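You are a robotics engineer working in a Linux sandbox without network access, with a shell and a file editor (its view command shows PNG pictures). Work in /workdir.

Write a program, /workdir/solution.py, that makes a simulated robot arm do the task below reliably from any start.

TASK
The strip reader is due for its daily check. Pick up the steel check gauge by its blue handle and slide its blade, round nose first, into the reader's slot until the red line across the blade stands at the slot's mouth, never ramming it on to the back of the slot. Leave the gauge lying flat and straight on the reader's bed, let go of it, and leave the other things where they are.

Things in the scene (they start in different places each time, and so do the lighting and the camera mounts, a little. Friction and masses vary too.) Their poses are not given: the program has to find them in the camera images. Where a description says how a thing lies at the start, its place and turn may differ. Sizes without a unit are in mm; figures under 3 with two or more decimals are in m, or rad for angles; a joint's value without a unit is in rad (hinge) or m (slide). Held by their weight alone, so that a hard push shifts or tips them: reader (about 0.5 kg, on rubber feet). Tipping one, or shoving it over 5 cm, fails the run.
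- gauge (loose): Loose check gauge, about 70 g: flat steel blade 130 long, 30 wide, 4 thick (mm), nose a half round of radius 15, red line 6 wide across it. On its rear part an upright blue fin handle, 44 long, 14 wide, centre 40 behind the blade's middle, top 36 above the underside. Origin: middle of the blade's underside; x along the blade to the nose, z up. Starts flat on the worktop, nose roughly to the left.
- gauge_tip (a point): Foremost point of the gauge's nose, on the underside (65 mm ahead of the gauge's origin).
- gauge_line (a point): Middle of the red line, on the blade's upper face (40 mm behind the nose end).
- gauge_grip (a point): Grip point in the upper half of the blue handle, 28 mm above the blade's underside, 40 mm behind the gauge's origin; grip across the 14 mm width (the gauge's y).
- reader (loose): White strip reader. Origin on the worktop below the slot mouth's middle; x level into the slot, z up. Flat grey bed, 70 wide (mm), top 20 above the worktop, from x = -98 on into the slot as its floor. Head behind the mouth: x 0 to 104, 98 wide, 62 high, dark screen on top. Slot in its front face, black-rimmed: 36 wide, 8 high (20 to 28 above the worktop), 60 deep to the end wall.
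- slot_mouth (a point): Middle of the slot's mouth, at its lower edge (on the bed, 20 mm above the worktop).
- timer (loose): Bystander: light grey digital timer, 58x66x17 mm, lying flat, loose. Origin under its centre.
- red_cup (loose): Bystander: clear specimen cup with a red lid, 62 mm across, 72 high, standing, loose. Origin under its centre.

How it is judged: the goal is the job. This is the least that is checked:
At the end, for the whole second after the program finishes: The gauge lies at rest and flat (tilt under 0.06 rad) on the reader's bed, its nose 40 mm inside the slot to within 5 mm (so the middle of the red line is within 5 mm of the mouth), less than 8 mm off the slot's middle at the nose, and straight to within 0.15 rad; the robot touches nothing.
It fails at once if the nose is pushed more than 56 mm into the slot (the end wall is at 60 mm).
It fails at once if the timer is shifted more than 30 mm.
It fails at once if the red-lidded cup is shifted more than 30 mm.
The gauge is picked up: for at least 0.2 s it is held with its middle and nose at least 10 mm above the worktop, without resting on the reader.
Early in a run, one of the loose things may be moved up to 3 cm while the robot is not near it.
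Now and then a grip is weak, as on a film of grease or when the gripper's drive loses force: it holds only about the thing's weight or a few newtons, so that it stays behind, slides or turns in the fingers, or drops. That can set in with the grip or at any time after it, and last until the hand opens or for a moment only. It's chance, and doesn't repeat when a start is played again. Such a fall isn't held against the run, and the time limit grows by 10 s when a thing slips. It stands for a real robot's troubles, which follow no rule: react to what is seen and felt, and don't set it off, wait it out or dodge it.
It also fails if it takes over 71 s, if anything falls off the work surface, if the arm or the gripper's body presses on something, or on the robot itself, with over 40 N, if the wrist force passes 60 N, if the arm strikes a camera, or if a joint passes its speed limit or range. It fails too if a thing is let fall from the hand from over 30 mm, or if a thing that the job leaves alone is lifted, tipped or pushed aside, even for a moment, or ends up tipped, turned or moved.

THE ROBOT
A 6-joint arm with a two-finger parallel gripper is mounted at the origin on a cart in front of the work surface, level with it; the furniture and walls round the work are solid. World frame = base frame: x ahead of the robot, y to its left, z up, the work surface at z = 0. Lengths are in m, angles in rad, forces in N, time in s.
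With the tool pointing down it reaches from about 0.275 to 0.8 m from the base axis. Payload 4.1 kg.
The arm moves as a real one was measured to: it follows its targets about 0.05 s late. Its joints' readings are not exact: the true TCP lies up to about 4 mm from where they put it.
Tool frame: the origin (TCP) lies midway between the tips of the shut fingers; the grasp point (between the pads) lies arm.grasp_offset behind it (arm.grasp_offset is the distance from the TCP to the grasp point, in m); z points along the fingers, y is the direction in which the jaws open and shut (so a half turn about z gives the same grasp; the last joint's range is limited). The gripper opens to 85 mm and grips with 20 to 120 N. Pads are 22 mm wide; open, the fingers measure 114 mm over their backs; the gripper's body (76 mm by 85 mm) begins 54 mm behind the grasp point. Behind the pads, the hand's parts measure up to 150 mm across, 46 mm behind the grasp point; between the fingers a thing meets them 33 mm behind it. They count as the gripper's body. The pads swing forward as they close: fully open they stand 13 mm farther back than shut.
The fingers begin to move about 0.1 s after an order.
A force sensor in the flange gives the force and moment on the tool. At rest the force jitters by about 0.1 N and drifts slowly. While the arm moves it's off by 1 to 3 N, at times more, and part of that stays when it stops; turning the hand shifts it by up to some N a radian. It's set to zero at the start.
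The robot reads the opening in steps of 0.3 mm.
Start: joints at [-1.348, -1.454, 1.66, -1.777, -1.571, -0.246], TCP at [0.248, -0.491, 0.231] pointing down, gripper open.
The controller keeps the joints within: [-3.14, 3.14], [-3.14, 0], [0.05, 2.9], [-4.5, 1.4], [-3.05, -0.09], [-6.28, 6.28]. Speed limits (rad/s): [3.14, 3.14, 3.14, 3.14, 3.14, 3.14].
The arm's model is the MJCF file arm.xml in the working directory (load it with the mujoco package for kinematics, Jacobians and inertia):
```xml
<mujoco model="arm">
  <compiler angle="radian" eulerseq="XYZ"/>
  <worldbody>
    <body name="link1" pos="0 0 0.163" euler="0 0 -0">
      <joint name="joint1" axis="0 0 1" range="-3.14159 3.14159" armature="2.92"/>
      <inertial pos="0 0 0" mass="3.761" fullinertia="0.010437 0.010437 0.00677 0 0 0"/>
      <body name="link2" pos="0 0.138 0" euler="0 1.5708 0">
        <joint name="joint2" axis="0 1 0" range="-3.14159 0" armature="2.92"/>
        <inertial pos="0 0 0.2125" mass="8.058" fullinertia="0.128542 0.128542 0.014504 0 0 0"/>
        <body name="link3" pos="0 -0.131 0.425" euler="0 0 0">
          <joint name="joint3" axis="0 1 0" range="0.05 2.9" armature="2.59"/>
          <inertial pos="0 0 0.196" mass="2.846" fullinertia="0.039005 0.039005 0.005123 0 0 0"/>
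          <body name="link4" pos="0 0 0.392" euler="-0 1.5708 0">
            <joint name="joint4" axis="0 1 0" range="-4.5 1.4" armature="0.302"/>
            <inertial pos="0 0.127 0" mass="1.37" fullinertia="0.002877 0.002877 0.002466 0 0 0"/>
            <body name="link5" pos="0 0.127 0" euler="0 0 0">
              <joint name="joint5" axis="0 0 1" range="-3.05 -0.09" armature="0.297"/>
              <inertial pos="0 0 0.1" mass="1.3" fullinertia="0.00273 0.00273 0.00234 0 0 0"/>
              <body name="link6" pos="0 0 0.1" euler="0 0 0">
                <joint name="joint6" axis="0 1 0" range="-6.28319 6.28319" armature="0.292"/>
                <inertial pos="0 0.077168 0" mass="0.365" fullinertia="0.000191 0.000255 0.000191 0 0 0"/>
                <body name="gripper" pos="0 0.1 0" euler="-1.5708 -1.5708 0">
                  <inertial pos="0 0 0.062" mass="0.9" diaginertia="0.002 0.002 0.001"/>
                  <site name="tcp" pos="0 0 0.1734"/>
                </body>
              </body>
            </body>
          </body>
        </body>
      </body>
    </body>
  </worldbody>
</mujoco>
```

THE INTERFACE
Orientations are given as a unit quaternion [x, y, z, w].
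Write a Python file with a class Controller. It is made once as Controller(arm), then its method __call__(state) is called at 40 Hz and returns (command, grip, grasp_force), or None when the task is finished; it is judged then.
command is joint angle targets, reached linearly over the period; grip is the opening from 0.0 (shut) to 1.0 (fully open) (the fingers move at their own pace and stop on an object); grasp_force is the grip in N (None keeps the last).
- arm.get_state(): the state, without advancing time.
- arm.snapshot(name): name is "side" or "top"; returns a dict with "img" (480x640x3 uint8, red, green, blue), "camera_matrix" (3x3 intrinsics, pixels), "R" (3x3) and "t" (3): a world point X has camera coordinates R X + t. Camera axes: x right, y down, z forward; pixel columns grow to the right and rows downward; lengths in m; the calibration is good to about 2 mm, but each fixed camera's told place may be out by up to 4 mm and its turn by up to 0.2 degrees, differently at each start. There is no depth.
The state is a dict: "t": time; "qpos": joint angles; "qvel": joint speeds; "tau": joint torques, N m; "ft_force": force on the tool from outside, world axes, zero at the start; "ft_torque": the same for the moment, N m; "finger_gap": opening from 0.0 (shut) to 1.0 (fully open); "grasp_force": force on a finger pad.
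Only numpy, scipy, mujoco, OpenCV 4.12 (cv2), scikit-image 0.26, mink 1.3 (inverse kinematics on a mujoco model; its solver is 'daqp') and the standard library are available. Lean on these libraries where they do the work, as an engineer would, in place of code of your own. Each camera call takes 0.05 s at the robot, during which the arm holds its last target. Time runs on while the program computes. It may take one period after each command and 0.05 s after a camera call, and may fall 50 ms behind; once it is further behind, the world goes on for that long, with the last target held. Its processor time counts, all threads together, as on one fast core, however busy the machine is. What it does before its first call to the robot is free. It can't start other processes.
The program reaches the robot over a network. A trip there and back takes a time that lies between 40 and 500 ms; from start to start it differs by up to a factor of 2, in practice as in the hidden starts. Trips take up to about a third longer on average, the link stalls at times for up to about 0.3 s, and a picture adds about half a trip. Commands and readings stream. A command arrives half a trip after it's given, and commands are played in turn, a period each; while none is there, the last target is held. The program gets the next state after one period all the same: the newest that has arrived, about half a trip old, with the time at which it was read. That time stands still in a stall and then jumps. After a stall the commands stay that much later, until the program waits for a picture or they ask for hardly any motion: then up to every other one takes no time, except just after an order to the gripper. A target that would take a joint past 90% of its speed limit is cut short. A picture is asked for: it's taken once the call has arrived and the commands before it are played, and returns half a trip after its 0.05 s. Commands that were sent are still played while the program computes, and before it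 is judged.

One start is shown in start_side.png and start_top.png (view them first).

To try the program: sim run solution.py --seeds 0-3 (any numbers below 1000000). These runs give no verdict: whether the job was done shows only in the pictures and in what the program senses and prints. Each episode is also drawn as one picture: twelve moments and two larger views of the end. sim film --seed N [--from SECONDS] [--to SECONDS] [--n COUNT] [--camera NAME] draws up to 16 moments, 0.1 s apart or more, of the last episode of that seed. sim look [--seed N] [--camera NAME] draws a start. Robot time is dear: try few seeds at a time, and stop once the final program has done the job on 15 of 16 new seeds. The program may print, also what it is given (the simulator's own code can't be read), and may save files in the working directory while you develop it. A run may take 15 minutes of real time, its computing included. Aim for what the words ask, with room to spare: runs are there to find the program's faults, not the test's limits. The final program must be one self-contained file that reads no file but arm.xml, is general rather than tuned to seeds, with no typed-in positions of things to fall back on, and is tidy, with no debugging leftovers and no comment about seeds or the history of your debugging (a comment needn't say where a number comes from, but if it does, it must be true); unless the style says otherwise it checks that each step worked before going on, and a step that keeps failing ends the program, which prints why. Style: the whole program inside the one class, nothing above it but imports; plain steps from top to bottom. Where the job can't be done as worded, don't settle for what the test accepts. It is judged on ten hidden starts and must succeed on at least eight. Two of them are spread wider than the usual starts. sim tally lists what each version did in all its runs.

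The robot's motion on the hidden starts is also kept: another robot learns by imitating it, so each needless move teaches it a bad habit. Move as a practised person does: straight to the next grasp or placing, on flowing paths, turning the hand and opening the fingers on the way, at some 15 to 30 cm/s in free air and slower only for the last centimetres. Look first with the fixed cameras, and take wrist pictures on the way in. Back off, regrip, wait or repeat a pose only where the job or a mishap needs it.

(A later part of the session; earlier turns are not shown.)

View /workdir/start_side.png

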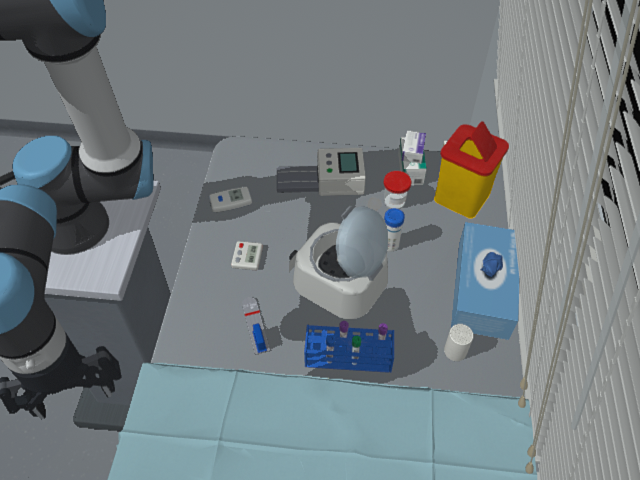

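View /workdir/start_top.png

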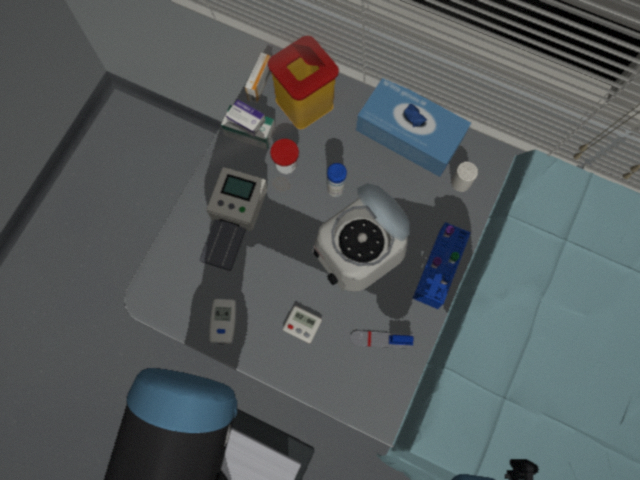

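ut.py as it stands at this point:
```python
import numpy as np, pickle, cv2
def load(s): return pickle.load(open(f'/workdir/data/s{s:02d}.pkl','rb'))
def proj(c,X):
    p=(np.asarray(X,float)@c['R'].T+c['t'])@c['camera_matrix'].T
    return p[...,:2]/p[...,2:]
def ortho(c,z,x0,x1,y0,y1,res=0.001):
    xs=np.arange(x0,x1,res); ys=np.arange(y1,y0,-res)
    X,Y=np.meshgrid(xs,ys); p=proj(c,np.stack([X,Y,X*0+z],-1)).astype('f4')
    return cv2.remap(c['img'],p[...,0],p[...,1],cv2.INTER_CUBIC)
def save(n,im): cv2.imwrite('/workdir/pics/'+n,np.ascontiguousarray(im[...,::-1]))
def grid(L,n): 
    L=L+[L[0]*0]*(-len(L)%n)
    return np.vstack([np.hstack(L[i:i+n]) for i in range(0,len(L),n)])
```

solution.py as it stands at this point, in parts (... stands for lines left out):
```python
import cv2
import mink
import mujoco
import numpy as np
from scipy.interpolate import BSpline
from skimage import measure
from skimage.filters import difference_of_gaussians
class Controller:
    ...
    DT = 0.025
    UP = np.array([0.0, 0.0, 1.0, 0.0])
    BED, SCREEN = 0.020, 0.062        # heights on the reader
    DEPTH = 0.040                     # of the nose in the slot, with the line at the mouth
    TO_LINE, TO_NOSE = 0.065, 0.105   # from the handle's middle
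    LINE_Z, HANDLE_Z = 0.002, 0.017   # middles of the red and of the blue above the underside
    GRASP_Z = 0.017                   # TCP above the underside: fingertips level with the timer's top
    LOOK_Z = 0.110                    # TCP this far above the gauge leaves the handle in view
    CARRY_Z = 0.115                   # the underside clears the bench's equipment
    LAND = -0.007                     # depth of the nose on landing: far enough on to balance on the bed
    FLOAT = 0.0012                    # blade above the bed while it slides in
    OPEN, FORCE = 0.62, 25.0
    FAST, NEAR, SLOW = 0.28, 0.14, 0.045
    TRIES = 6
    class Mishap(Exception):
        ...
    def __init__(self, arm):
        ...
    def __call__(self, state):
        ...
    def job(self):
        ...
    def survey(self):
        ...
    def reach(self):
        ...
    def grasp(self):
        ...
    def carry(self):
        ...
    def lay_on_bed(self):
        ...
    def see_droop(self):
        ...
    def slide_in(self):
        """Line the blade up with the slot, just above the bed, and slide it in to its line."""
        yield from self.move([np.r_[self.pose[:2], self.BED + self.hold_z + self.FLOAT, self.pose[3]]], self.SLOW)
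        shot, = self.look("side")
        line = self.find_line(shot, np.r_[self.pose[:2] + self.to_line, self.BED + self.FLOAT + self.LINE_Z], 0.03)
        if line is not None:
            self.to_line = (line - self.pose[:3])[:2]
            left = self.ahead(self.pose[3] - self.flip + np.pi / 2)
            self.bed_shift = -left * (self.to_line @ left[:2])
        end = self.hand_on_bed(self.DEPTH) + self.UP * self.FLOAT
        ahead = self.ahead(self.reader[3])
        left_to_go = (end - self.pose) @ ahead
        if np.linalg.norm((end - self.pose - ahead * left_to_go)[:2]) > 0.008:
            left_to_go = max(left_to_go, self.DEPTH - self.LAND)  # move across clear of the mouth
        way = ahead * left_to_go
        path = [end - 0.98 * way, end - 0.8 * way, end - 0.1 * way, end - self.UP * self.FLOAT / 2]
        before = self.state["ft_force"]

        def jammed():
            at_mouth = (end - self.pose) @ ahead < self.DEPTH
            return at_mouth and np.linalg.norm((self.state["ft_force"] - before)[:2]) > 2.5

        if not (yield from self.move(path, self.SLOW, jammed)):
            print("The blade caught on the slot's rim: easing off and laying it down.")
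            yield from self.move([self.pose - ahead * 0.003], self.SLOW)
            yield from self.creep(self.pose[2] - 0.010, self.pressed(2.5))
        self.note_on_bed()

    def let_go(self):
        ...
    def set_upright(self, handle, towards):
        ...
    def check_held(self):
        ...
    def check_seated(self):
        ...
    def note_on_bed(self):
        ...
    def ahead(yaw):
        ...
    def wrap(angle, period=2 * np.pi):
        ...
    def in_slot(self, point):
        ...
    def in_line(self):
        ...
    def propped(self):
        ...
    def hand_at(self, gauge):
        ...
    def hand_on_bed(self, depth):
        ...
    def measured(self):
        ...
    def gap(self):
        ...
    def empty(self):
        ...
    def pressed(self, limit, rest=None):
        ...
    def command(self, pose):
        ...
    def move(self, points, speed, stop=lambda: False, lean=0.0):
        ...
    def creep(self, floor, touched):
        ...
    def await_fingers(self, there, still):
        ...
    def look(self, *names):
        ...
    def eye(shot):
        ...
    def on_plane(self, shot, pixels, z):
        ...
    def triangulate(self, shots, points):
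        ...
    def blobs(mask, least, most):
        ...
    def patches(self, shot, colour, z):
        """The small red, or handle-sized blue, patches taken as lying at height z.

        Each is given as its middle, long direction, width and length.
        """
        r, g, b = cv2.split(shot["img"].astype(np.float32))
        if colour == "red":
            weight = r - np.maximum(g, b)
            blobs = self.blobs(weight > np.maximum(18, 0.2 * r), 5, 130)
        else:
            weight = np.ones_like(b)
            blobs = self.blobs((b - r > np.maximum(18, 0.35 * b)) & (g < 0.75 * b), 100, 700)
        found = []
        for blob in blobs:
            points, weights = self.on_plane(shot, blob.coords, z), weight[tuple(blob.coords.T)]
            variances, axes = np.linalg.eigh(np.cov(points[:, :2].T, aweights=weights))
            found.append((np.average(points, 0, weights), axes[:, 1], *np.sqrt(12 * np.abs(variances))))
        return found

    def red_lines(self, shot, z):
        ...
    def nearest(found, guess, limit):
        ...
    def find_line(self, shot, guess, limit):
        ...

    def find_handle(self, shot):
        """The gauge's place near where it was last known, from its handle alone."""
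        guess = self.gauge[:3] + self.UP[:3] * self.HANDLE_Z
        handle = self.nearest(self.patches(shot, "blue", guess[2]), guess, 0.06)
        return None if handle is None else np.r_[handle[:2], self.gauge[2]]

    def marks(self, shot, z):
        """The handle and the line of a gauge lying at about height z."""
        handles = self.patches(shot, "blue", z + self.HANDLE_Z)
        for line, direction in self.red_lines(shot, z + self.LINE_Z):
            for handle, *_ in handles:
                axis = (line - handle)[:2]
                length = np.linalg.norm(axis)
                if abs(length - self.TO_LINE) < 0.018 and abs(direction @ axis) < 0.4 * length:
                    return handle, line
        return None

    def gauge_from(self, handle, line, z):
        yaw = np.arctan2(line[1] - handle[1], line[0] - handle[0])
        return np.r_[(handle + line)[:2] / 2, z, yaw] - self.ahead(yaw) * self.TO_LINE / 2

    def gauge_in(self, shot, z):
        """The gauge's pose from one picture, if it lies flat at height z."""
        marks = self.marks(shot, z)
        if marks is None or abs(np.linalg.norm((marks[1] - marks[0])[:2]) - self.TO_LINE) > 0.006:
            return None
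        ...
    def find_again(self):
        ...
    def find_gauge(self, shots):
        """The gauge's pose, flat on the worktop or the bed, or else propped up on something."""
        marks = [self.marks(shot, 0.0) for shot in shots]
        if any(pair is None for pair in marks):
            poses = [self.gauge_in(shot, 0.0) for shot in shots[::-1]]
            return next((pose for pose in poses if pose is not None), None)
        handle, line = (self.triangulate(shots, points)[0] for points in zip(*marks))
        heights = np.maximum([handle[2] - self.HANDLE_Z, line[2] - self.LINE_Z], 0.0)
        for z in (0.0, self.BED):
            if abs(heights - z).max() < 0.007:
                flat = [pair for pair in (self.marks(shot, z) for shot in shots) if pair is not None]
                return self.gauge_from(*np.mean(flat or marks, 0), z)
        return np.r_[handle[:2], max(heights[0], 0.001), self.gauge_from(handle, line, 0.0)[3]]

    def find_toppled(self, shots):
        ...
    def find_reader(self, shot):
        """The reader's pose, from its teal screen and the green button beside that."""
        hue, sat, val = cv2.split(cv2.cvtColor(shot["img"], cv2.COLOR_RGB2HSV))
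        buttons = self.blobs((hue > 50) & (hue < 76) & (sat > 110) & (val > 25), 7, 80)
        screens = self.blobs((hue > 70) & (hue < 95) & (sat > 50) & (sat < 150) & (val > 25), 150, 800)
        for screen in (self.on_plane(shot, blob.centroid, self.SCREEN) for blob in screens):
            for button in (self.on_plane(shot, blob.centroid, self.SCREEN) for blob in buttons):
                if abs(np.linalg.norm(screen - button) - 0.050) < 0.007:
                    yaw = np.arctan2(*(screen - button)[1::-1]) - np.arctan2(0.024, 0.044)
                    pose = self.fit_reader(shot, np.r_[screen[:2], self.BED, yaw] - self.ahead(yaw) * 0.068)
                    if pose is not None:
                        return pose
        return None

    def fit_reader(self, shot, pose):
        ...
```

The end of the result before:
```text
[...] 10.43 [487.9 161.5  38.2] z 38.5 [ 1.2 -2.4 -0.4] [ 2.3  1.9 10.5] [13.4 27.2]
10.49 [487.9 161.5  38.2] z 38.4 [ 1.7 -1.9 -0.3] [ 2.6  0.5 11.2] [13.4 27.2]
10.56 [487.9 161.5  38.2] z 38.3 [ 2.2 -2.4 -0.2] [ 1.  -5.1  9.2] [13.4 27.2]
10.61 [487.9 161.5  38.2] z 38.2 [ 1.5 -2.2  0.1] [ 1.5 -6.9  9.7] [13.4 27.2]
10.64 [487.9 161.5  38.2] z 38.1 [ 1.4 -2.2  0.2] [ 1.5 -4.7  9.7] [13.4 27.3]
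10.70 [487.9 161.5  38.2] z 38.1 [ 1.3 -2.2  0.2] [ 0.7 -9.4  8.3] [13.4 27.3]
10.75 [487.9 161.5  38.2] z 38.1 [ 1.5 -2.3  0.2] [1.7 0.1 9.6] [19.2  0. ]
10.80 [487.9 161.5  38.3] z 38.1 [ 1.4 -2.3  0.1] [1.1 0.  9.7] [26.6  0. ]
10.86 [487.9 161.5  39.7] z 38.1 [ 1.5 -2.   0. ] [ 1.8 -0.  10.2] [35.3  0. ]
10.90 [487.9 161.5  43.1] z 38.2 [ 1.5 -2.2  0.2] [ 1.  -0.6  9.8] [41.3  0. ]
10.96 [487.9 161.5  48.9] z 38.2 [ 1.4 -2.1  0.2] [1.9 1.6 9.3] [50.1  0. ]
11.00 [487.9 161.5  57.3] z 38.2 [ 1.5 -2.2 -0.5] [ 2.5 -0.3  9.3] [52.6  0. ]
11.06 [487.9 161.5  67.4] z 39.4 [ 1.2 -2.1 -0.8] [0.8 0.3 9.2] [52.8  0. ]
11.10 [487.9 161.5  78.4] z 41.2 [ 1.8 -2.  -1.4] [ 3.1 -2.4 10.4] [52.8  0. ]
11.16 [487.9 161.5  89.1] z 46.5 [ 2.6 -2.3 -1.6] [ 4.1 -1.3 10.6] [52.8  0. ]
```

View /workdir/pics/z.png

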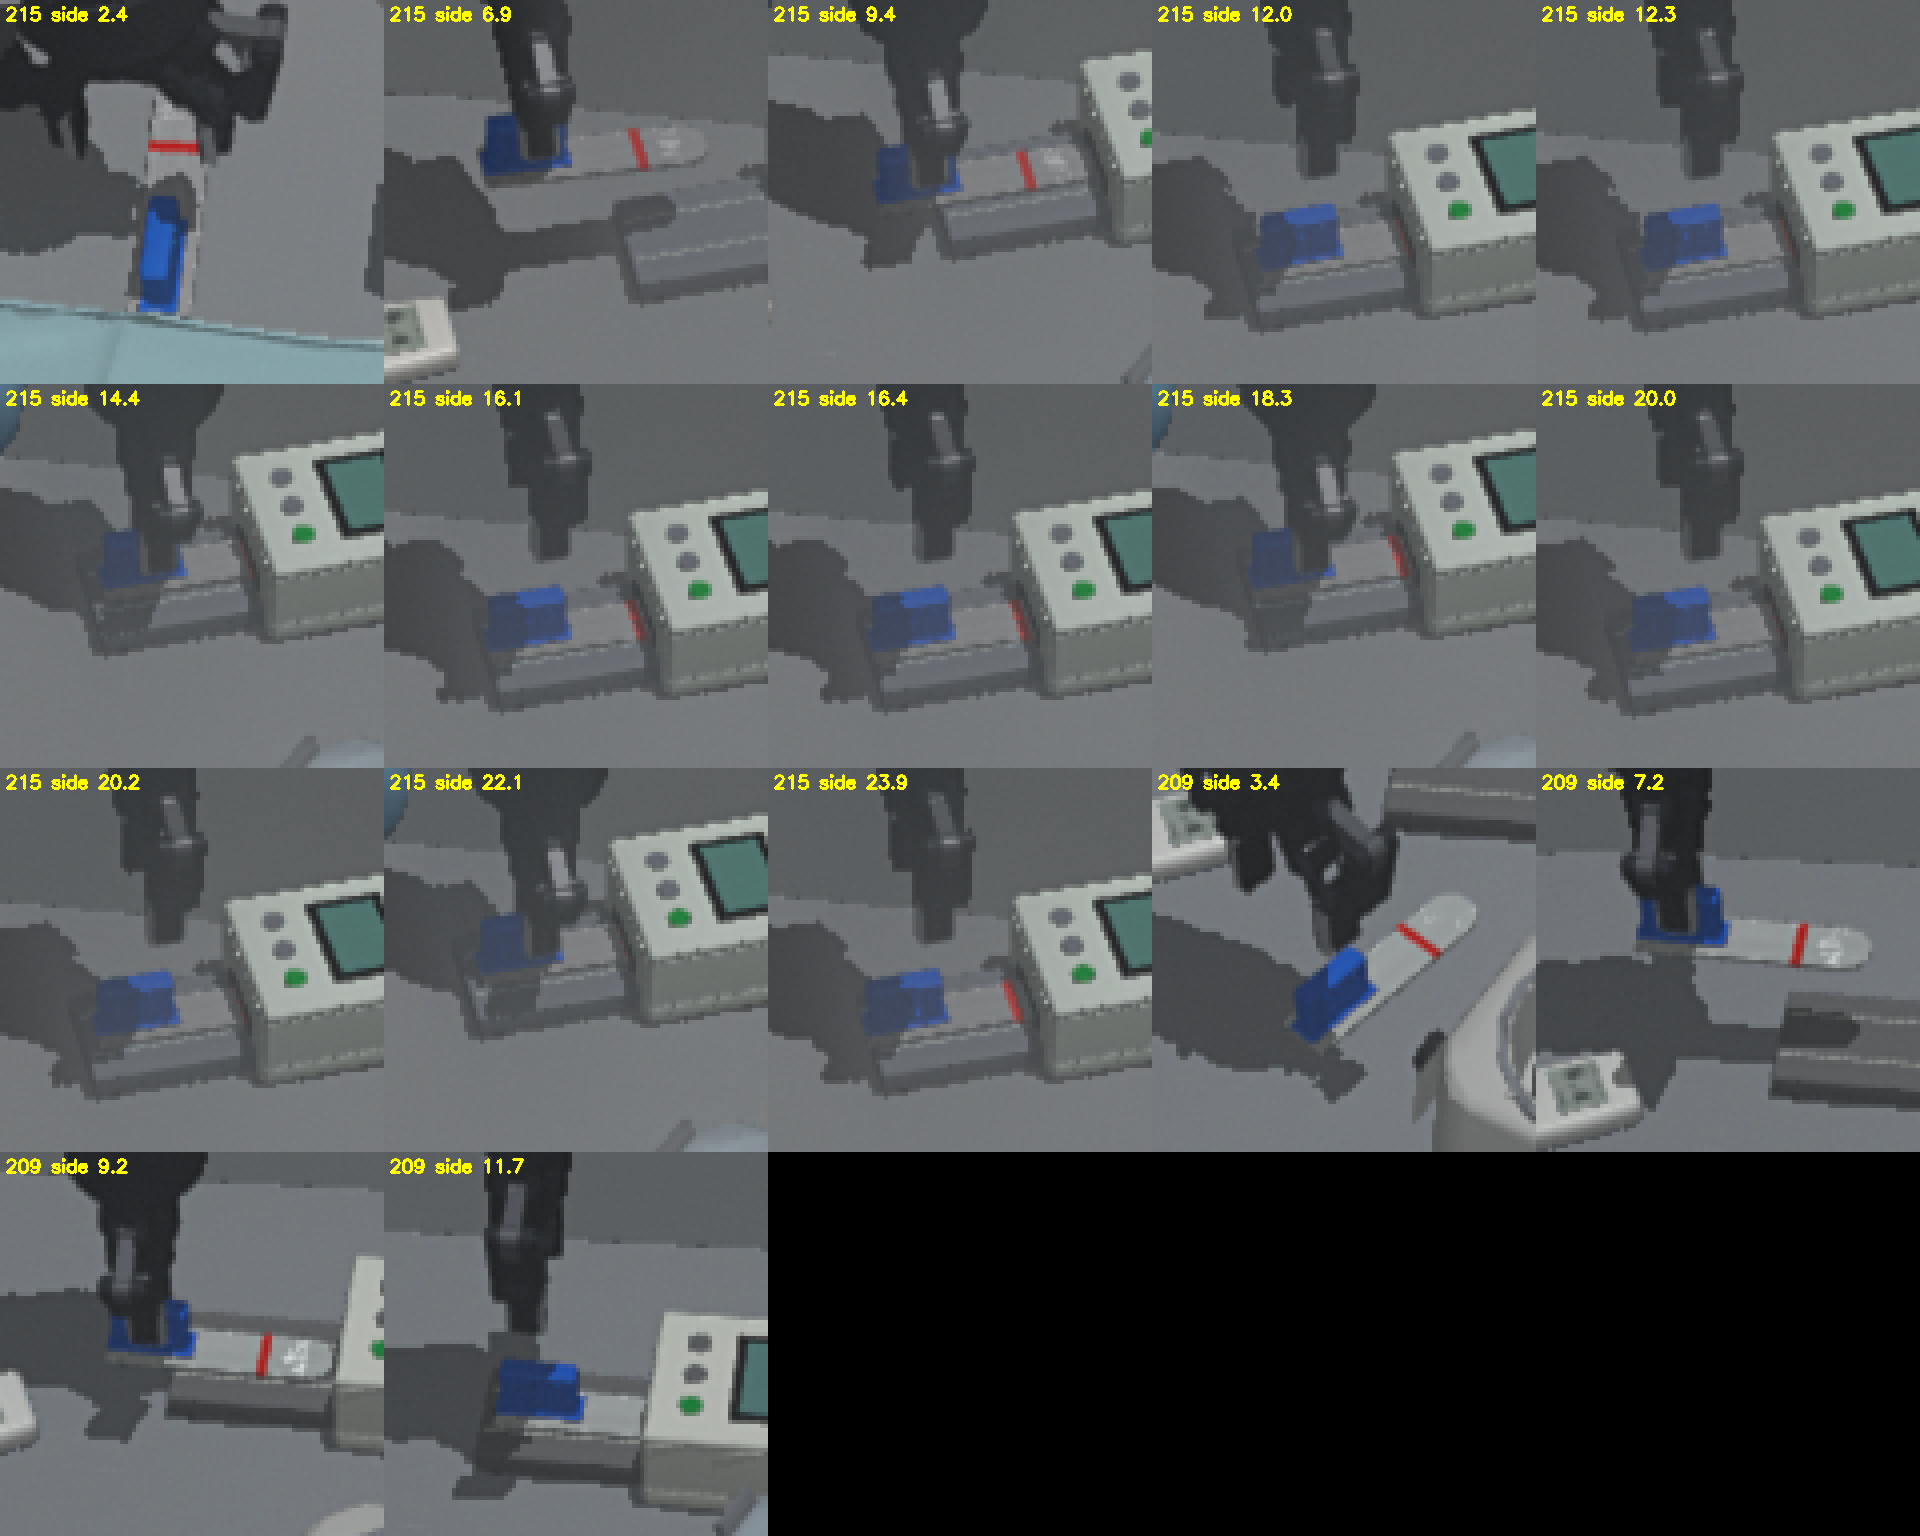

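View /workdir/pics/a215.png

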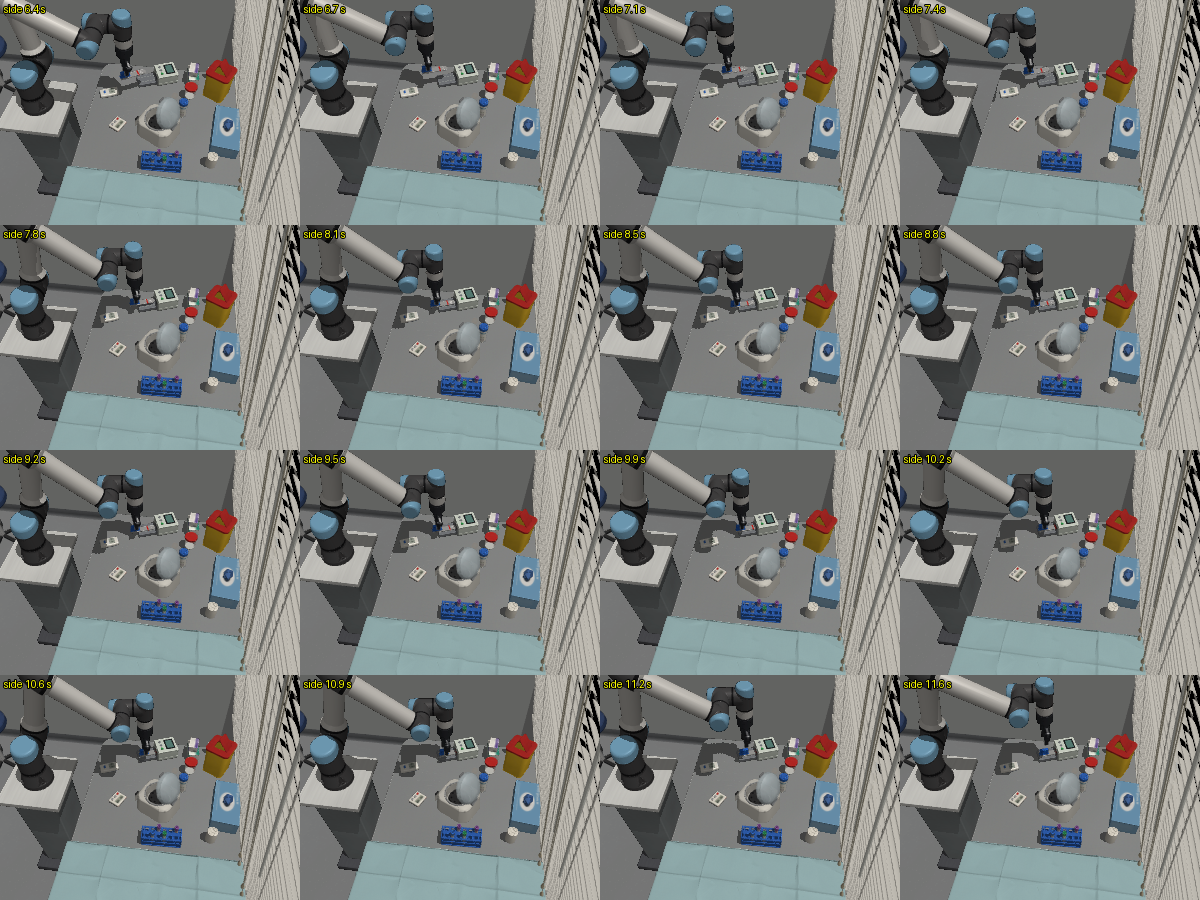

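```bash
cd /workdir; python - <<'E'
from ut import *
import glob
from skimage import measure
np.set_printoptions(precision=2, suppress=True, linewidth=200)
for f in ['215','209','3','11','20','103','10','2','5']:
    log,S=pickle.load(open(f'data/run{f}.pkl','rb'))
    for c in (S[1],S[-1]):
        if c is S[1]:
            from solution import Controller
            g=Controller(None).gauge_in(c,0); P=np.r_[g[:2],.017]
        else: P=np.r_[c['pose'][:2],.037]
        u,v=proj(c,P).astype(int); p=c['img'][v-20:v+20,u-22:u+22].astype(float); r,g,b=p.transpose(2,0,1)
        m=cv2.erode(((b-r>14)&(b-g>10)).astype('u1'),np.ones((3,3)))>0; o=cv2.dilate(m.astype('u1'),np.ones((9,9)))==0
        q=lambda x,mm,ps: np.percentile(x[mm],ps)
        print(f,c['name'],'handle b-r',q(b-r,m,[2,50]),'rel',q((b-r)/b,m,[2,50]),'b-g',q(b-g,m,[2,50]),'g/b',q(g/b,m,[50,98]),'| bg b-r',q(b-r,o,[50,99]),'rel',q((b-r)/b,o,[99]),'b-g',q(b-g,o,[99]))
E
```

```text
215 top handle b-r [ 38.24 100.  ] rel [0.59 0.74] b-g [26. 66.] g/b [0.5  0.59] | bg b-r [ 0. 18.] rel [0.21] b-g [2.]
215 side handle b-r [27. 35.] rel [0.3  0.36] b-g [19. 26.] g/b [0.74 0.79] | bg b-r [ 5. 10.] rel [0.09] b-g [6.]
209 top handle b-r [38.36 88.5 ] rel [0.59 0.75] b-g [29. 63.] g/b [0.47 0.57] | bg b-r [5. 8.] rel [0.09] b-g [5.]
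209 side handle b-r [51. 59.] rel [0.57 0.62] b-g [36. 41.] g/b [0.57 0.6 ] | bg b-r [ 5. 10.] rel [0.1] b-g [6.]
3 top handle b-r [38.94 79.  ] rel [0.56 0.75] b-g [27. 56.] g/b [0.49 0.6 ] | bg b-r [6. 9.] rel [0.08] b-g [8.]
3 side handle b-r [54.3 61. ] rel [0.69 0.79] b-g [34.3 37. ] g/b [0.52 0.55] | bg b-r [ 7. 13.] rel [0.14] b-g [8.85]
11 top handle b-r [43. 97.] rel [0.59 0.84] b-g [32. 70.] g/b [0.41 0.56] | bg b-r [4. 7.] rel [0.08] b-g [5.]
11 side handle b-r [60. 73.] rel [0.57 0.62] b-g [42. 51.] g/b [0.57 0.6 ] | bg b-r [ 9. 14.] rel [0.13] b-g [9.]
20 top handle b-r [30. 35.] rel [0.53 0.6 ] b-g [22. 25.] g/b [0.57 0.62] | bg b-r [3. 7.] rel [0.1] b-g [6.]
20 side handle b-r [104.58 140.5 ] rel [0.74 0.87] b-g [64.32 84.  ] g/b [0.48 0.52] | bg b-r [11. 16.] rel [0.18] b-g [11.]
103 top handle b-r [ 52.16 110.  ] rel [0.62 0.79] b-g [36.16 75.  ] g/b [0.47 0.58] | bg b-r [ 8. 11.] rel [0.09] b-g [6.]
103 side handle b-r [47.6 65. ] rel [0.55 0.82] b-g [33.12 41.  ] g/b [0.49 0.63] | bg b-r [13. 22.] rel [0.15] b-g [12.]
10 top handle b-r [40.  85.5] rel [0.39 0.72] b-g [30.54 61.  ] g/b [0.49 0.71] | bg b-r [3. 8.] rel [0.07] b-g [7.]
10 side handle b-r [49.  56.5] rel [0.49 0.54] b-g [34. 39.] g/b [0.63 0.66] | bg b-r [ 3. 11.] rel [0.07] b-g [7.]
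2 top handle b-r [29.92 79.  ] rel [0.51 0.79] b-g [21.92 56.  ] g/b [0.44 0.63] | bg b-r [2. 5.] rel [0.05] b-g [3.]
2 side handle b-r [67.12 81.  ] rel [0.66 0.81] b-g [43.56 51.  ] g/b [0.49 0.56] | bg b-r [14. 18.] rel [0.16] b-g [8.06]
5 top handle b-r [ 42. 102.] rel [0.56 0.8 ] b-g [30. 73.] g/b [0.45 0.59] | bg b-r [1. 4.] rel [0.03] b-g [4.]
5 side handle b-r [51. 69.] rel [0.76 0.82] b-g [32. 43.] g/b [0.49 0.52] | bg b-r [2. 5.] rel [0.09] b-g [10.]
```

```bash
cd /workdir; cp solution.py old.py; python - <<'E'
s=open('solution.py').read()
def rep(a,b):
    global s
    assert s.count(a)==1,a
    s=s.replace(a,b)
a=s.index('        r, g, b = cv2.split(shot["img"].astype'); b=s.index("        found = []")
s=s[:a]+'''        # Differences between the channels stand up to glare; the bench's own tint is taken out first.
        image = shot["img"].astype(np.float32)
        tint = np.median(image[120:360:4, 160:480:4].reshape(-1, 3), axis=0)
        r, g, b = cv2.split(image * (tint.mean() / tint))
        if colour == "red":
            weight = r - np.maximum(g, b)
            blobs = self.blobs(weight > np.maximum(14, 0.15 * r), 5, 150)
        else:
            weight = np.ones_like(b)
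            blobs = self.blobs((b - g > np.maximum(9, 0.1 * b)) & (b - r > np.maximum(13, 0.15 * b)), 100, 800)
'''+s[b:]
rep('''        handle = self.nearest(self.patches(shot, "blue", guess[2]), guess, 0.06)
''','''        whole = [patch for patch in self.patches(shot, "blue", guess[2]) if patch[3] > 0.043]
        handle = self.nearest(whole, guess, 0.06)
''')
rep('''            poses = [self.gauge_in(shot, 0.0) for shot in shots[::-1]]
            return next((pose for pose in poses if pose is not None), None)
''','''            for shot in shots[::-1]:
                pose = self.gauge_in(shot, self.BED)
                if pose is None or np.any(abs(self.in_slot(pose) + [0.085, 0.0]) > [0.04, 0.03]):
                    pose = self.gauge_in(shot, 0.0)
                if pose is not None:
                    return pose
            return None
''')
a=s.index("        hue, sat, val = cv2.split"); b=s.index("        for screen in (")
s=s[:a]+'''        hue = cv2.cvtColor(shot["img"], cv2.COLOR_RGB2HSV)[..., 0]
        r, g, _ = cv2.split(shot["img"].astype(np.int16))
        buttons = self.blobs((hue > 50) & (hue < 76) & (g - r > 22), 7, 100)
        screens = self.blobs((hue > 68) & (hue < 97) & (g - r > 11), 150, 800)
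'''+s[b:]
a=s.index('        before = self.state["ft_force"]\n'); b=s.index("        if not (yield from self.move(path, self.SLOW, jammed))")
s=s[:a]+'''        before, pushes = self.state["ft_force"], [0.0, 0.0]

        def jammed():
            """A lasting push on the blade: the rim can only be met in the first half of the way in."""
            depth = self.DEPTH - (end - self.pose) @ ahead
            pushes.append(np.linalg.norm((self.state["ft_force"] - before)[:2]))
            return depth > 0 and min(pushes[-3:]) > (2.3 if depth < 0.03 else 5.0)

'''.replace("A lasting push on the blade: the rim can only be met in the first half of the way in.","Whether a push on the blade lasts; once past the rim, some rubbing does no harm.")+s[b:]
open('solution.py','w').write(s)
E
cat > rob.py <<'E'
from ut import *
import glob, old
from solution import Controller
np.set_printoptions(precision=1, suppress=True, linewidth=200)
class A:
    def snapshot(s,n): return dict(s.d[n])
    def get_state(s): return {}
rng=np.random.default_rng(1)
def deg(c,k,P):
    im=c['img'].astype(float); u,v=proj(c,P); Y,X=np.mgrid[:480,:640]; a=rng.uniform(0,6.28); m=((X-u)*np.cos(a)+(Y-v)*np.sin(a)>0)[...,None]
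    im=[im,im*.6+50,im*np.where(m,.55,1),im*.6,im*np.where(m,.6,.9)+35,im*1.25][k]
    return dict(c,img=np.clip(im,0,255).astype('u1'))
runs={f[8:-4]:pickle.load(open(f,'rb'))[1] for f in sorted(glob.glob('data/run*.pkl'))}
starts=[load(s) for s in range(16)]+[{'side':S[0],'top':S[1]} for k,S in runs.items() if int(k)>15]
for k in range(6):
    E=[];miss=0;R=[];H=[]
    for d in starts:
        a=A(); a.d=d; O=old.Controller(a); g0=O.find_gauge(O.look('side','top'))
        a.d={n:deg(d[n],k,g0[:3]) for n in('side','top')}; C=Controller(a); sh=C.look('side','top')
        miss+=sum(C.marks(x,0) is None for x in sh)+100*sum(C.find_reader(x) is None for x in sh)
        g=C.find_gauge(sh)
        if g is not None:
            e=g-g0; e[3]=C.wrap(e[3]); E.append(e*1000); C.gauge=g; h=C.find_handle(sh[0]); H.append(99 if h is None else np.linalg.norm(h-g[:3])*1000)
    D=[];Ln=[]
    for n,S in runs.items():
        if n in('4','215'): continue
        c=S[-1]; C=Controller(None); C.reader=C.find_reader(c); C.gauge=C.reader-C.ahead(C.reader[3])*.065
        c=deg(c,k,C.gauge[:3]+[0,0,.02]); h=C.find_handle(c); D.append([np.nan]*2 if h is None else (C.in_slot(h)+[.105,0])*1000)
        Ln+=[p[3]*1000 for p in C.patches(c,'blue',.037) if np.linalg.norm(p[0]-C.gauge[:3])<.03]
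    print(k,'miss',miss,'gauge err',np.abs(E).max(0),'handle',round(max(H),1),'seated',np.nanmin(D,0),np.nanmax(D,0),np.isnan(D)[:,0].sum(),'len',np.array([min(Ln),max(Ln)]))
S=runs['215']
for c in S[3:]:
    C=Controller(None); C.reader=C.find_reader(c); C.gauge=C.reader-C.ahead(C.reader[3])*.065; h=C.find_handle(c)
    print(round(c['time'],1),None if h is None else (C.in_slot(h)+[.105,0])*1000,[(C.in_slot(m)+[.04,0])*1000 for m,_ in C.red_lines(c,.022)])
for n in ('20','22'):
    S=runs[n]
    for i in range(2,len(S)):
        if S[i]['name']=='top': C=Controller(None); C.reader=C.find_reader(S[i]); print(n,i,C.find_toppled(S[i-1:i+1]))
E
python rob.py
```

```text
0 miss 0 gauge err [ 112.4  121.2  245.9 2674. ] handle 99 seated [39.  -1.2] [40.6  2.1] 0 len [46.4 53.5]
1 miss 0 gauge err [ 0.7  0.4  0.  12.2] handle 4.0 seated [39.4 -1.1] [40.7  2.3] 0 len [46.2 52.8]
2 miss 0 gauge err [ 0.5  0.5  0.  21. ] handle 4.1 seated [39.3 -1.1] [40.8  2. ] 0 len [46.5 53.2]
3 miss 0 gauge err [0.4 0.5 0.  6.9] handle 4.1 seated [39.1 -1.4] [40.7  2.2] 0 len [46.2 53.6]
4 miss 0 gauge err [ 98.2 154.6 215.7 263.5] handle 99 seated [39. -1.] [40.7  2.3] 0 len [46.7 53.1]
5 miss 0 gauge err [0.3 0.3 0.  4.9] handle 4.2 seated [39.1 -1.2] [40.5  2.2] 0 len [46.5 53.5]
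6.9 None [array([-33.9,  70. ])]
9.4 [-10.4   2.7] [array([-2.6,  6.1])]
12.0 [39.9  1.2] []
12.3 [39.9  1.2] []
14.4 [32.6  2.2] []
16.1 [32.9  1.4] [array([32.8, -1.6])]
16.4 [32.9  1.6] [array([32.8, -1.6])]
18.3 [24.6  1.3] [array([33. ,  1.9])]
20.0 [40.6  2.2] []
20.2 [40.6  2.1] []
22.1 [32.9  1.6] []
23.9 [29.6  1.8] [array([29.6,  1.4])]
20 5 (array([0.4, 0. , 0. ]), np.float64(1.6472911633138432))
20 7 None
22 5 (array([0.4, 0.1, 0. ]), np.float64(-1.8354249356169383))
22 7 None
```

```bash
cd /workdir; cat > t.py <<'E'
exec(open('rob.py').read().split("for k in range(6)")[0])
for i,d in enumerate(starts):
    a=A(); a.d=d; C=Controller(a); sh=C.look('side','top')
    for x in sh:
        R=C.red_lines(x,.002)
        if len(R)>1: print(i,[[ (p[0]*1000),round(p[2]*1000),round(p[3]*1000)] for p in C.patches(x,'red',.002) if .024<p[3]<.04 and p[2]<.013],[m*1000 for m in C.marks(x,0)])
W=[(p[2]*1000,p[3]*1000) for d in starts for n in d if n!='st' for p in C.patches(d[n],'blue',.017) if .33<p[0][0]<.54 and abs(p[0][1])<.3]
print(np.percentile(W,[0,5,50,95,100],axis=0))
E
python t.py
```

```text
5 [[array([870., 123.,   2.]), 10, 36], [array([ 393.4, -247.4,    2. ]), 7, 30]] [array([ 457.2, -246.6,   17. ]), array([ 393.4, -247.4,    2. ])]
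6 [[array([839.3, 238. ,   2. ]), 9, 27], [array([443.3, -96.4,   2. ]), 8, 31]] [array([786.6, 282.8,  17. ]), array([839.3, 238. ,   2. ])]
7 [[array([817. , 206.3,   2. ]), 4, 35], [array([458.9, -39. ,   2. ]), 7, 30]] [array([422.2, -94.9,  17. ]), array([458.9, -39. ,   2. ])]
22 [[array([873.3, 118.7,   2. ]), 6, 24], [array([503.9,  49.6,   2. ]), 7, 31]] [array([519.3, 112.2,  17. ]), array([503.9,  49.6,   2. ])]
23 [[array([832.7, 235.2,   2. ]), 5, 25], [array([803.3, 182.8,   2. ]), 3, 29], [array([436.5,  95. ,   2. ]), 8, 31]] [array([780.5, 278.3,  17. ]), array([832.7, 235.2,   2. ])]
[[17.5 47.6]
 [17.9 49.7]
 [21.6 52.8]
 [34.2 67.6]
 [41.4 70.4]]
```

```bash
cd /workdir; python - <<'E'
s=open('solution.py').read()
def rep(a,b):
    global s
    assert s.count(a)==1,a
    s=s.replace(a,b)
rep("blobs = self.blobs(weight > np.maximum(14, 0.15 * r), 5, 150)","blobs = self.blobs((weight > np.maximum(14, 0.15 * r)) & (abs(g - b) < 0.6 * weight), 5, 150)")
rep("            blobs = self.blobs((b - g > np.maximum(9, 0.1 * b)) & (b - r > np.maximum(13, 0.15 * b)), 100, 800)","            blue = (b - g > np.maximum(9, 0.1 * b)) & (b - r > np.maximum(13, 0.15 * b)) & (g > r - 5)\n            blobs = self.blobs(blue, 100, 800)")
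a=s.index("    def marks("); b=s.index("    def gauge_from")
s=s[:a]+'''    def marks(self, shot, z):
        """The handle and the line that best make up a gauge within reach, lying at about height z."""
        handles = [middle for middle, _, _, length in self.patches(shot, "blue", z + self.HANDLE_Z)
                   if 0.035 < length < 0.085 and np.linalg.norm(middle) < self.REACH]
        best, least = None, 1.0
        for line, direction in self.red_lines(shot, z + self.LINE_Z):
            for handle in handles:
                axis = (line - handle)[:2]
                length = np.linalg.norm(axis)
                misfit = max(abs(length - self.TO_LINE) / 0.018, abs(direction @ axis) / (0.4 * length))
                if misfit < least:
                    best, least = (handle, line), misfit
        return best

'''+s[b:]
rep("    TRIES = 6\n","    REACH = 0.8\n    TRIES = 6\n")
open('solution.py','w').write(s)
E
python t.py; python rob.py | head -6; awk 'length>120{print FNR}' solution.py
```

```text
[[17.5 47.6]
 [17.9 49.7]
 [21.6 52.8]
 [34.2 67.6]
 [41.4 70.4]]
0 miss 0 gauge err [0.3 0.2 0.  4.8] handle 4.2 seated [39.  -1.2] [40.6  2.1] 0 len [46.4 53.5]
1 miss 0 gauge err [ 0.7  0.4  0.  12.2] handle 4.0 seated [39.4 -1.1] [40.7  2.3] 0 len [46.2 52.8]
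2 miss 0 gauge err [ 0.5  0.5  0.  21. ] handle 4.1 seated [39.3 -1.1] [40.8  2. ] 0 len [46.5 53.2]
3 miss 0 gauge err [0.4 0.5 0.  6.9] handle 4.1 seated [39.1 -1.4] [40.7  2.2] 0 len [46.2 53.6]
4 miss 0 gauge err [ 0.4  0.7  0.  13.1] handle 4.2 seated [39. -1.] [40.7  2.3] 0 len [46.7 53.1]
5 miss 0 gauge err [0.3 0.3 0.  4.9] handle 4.2 seated [39.1 -1.2] [40.5  2.2] 0 len [46.5 53.5]
```

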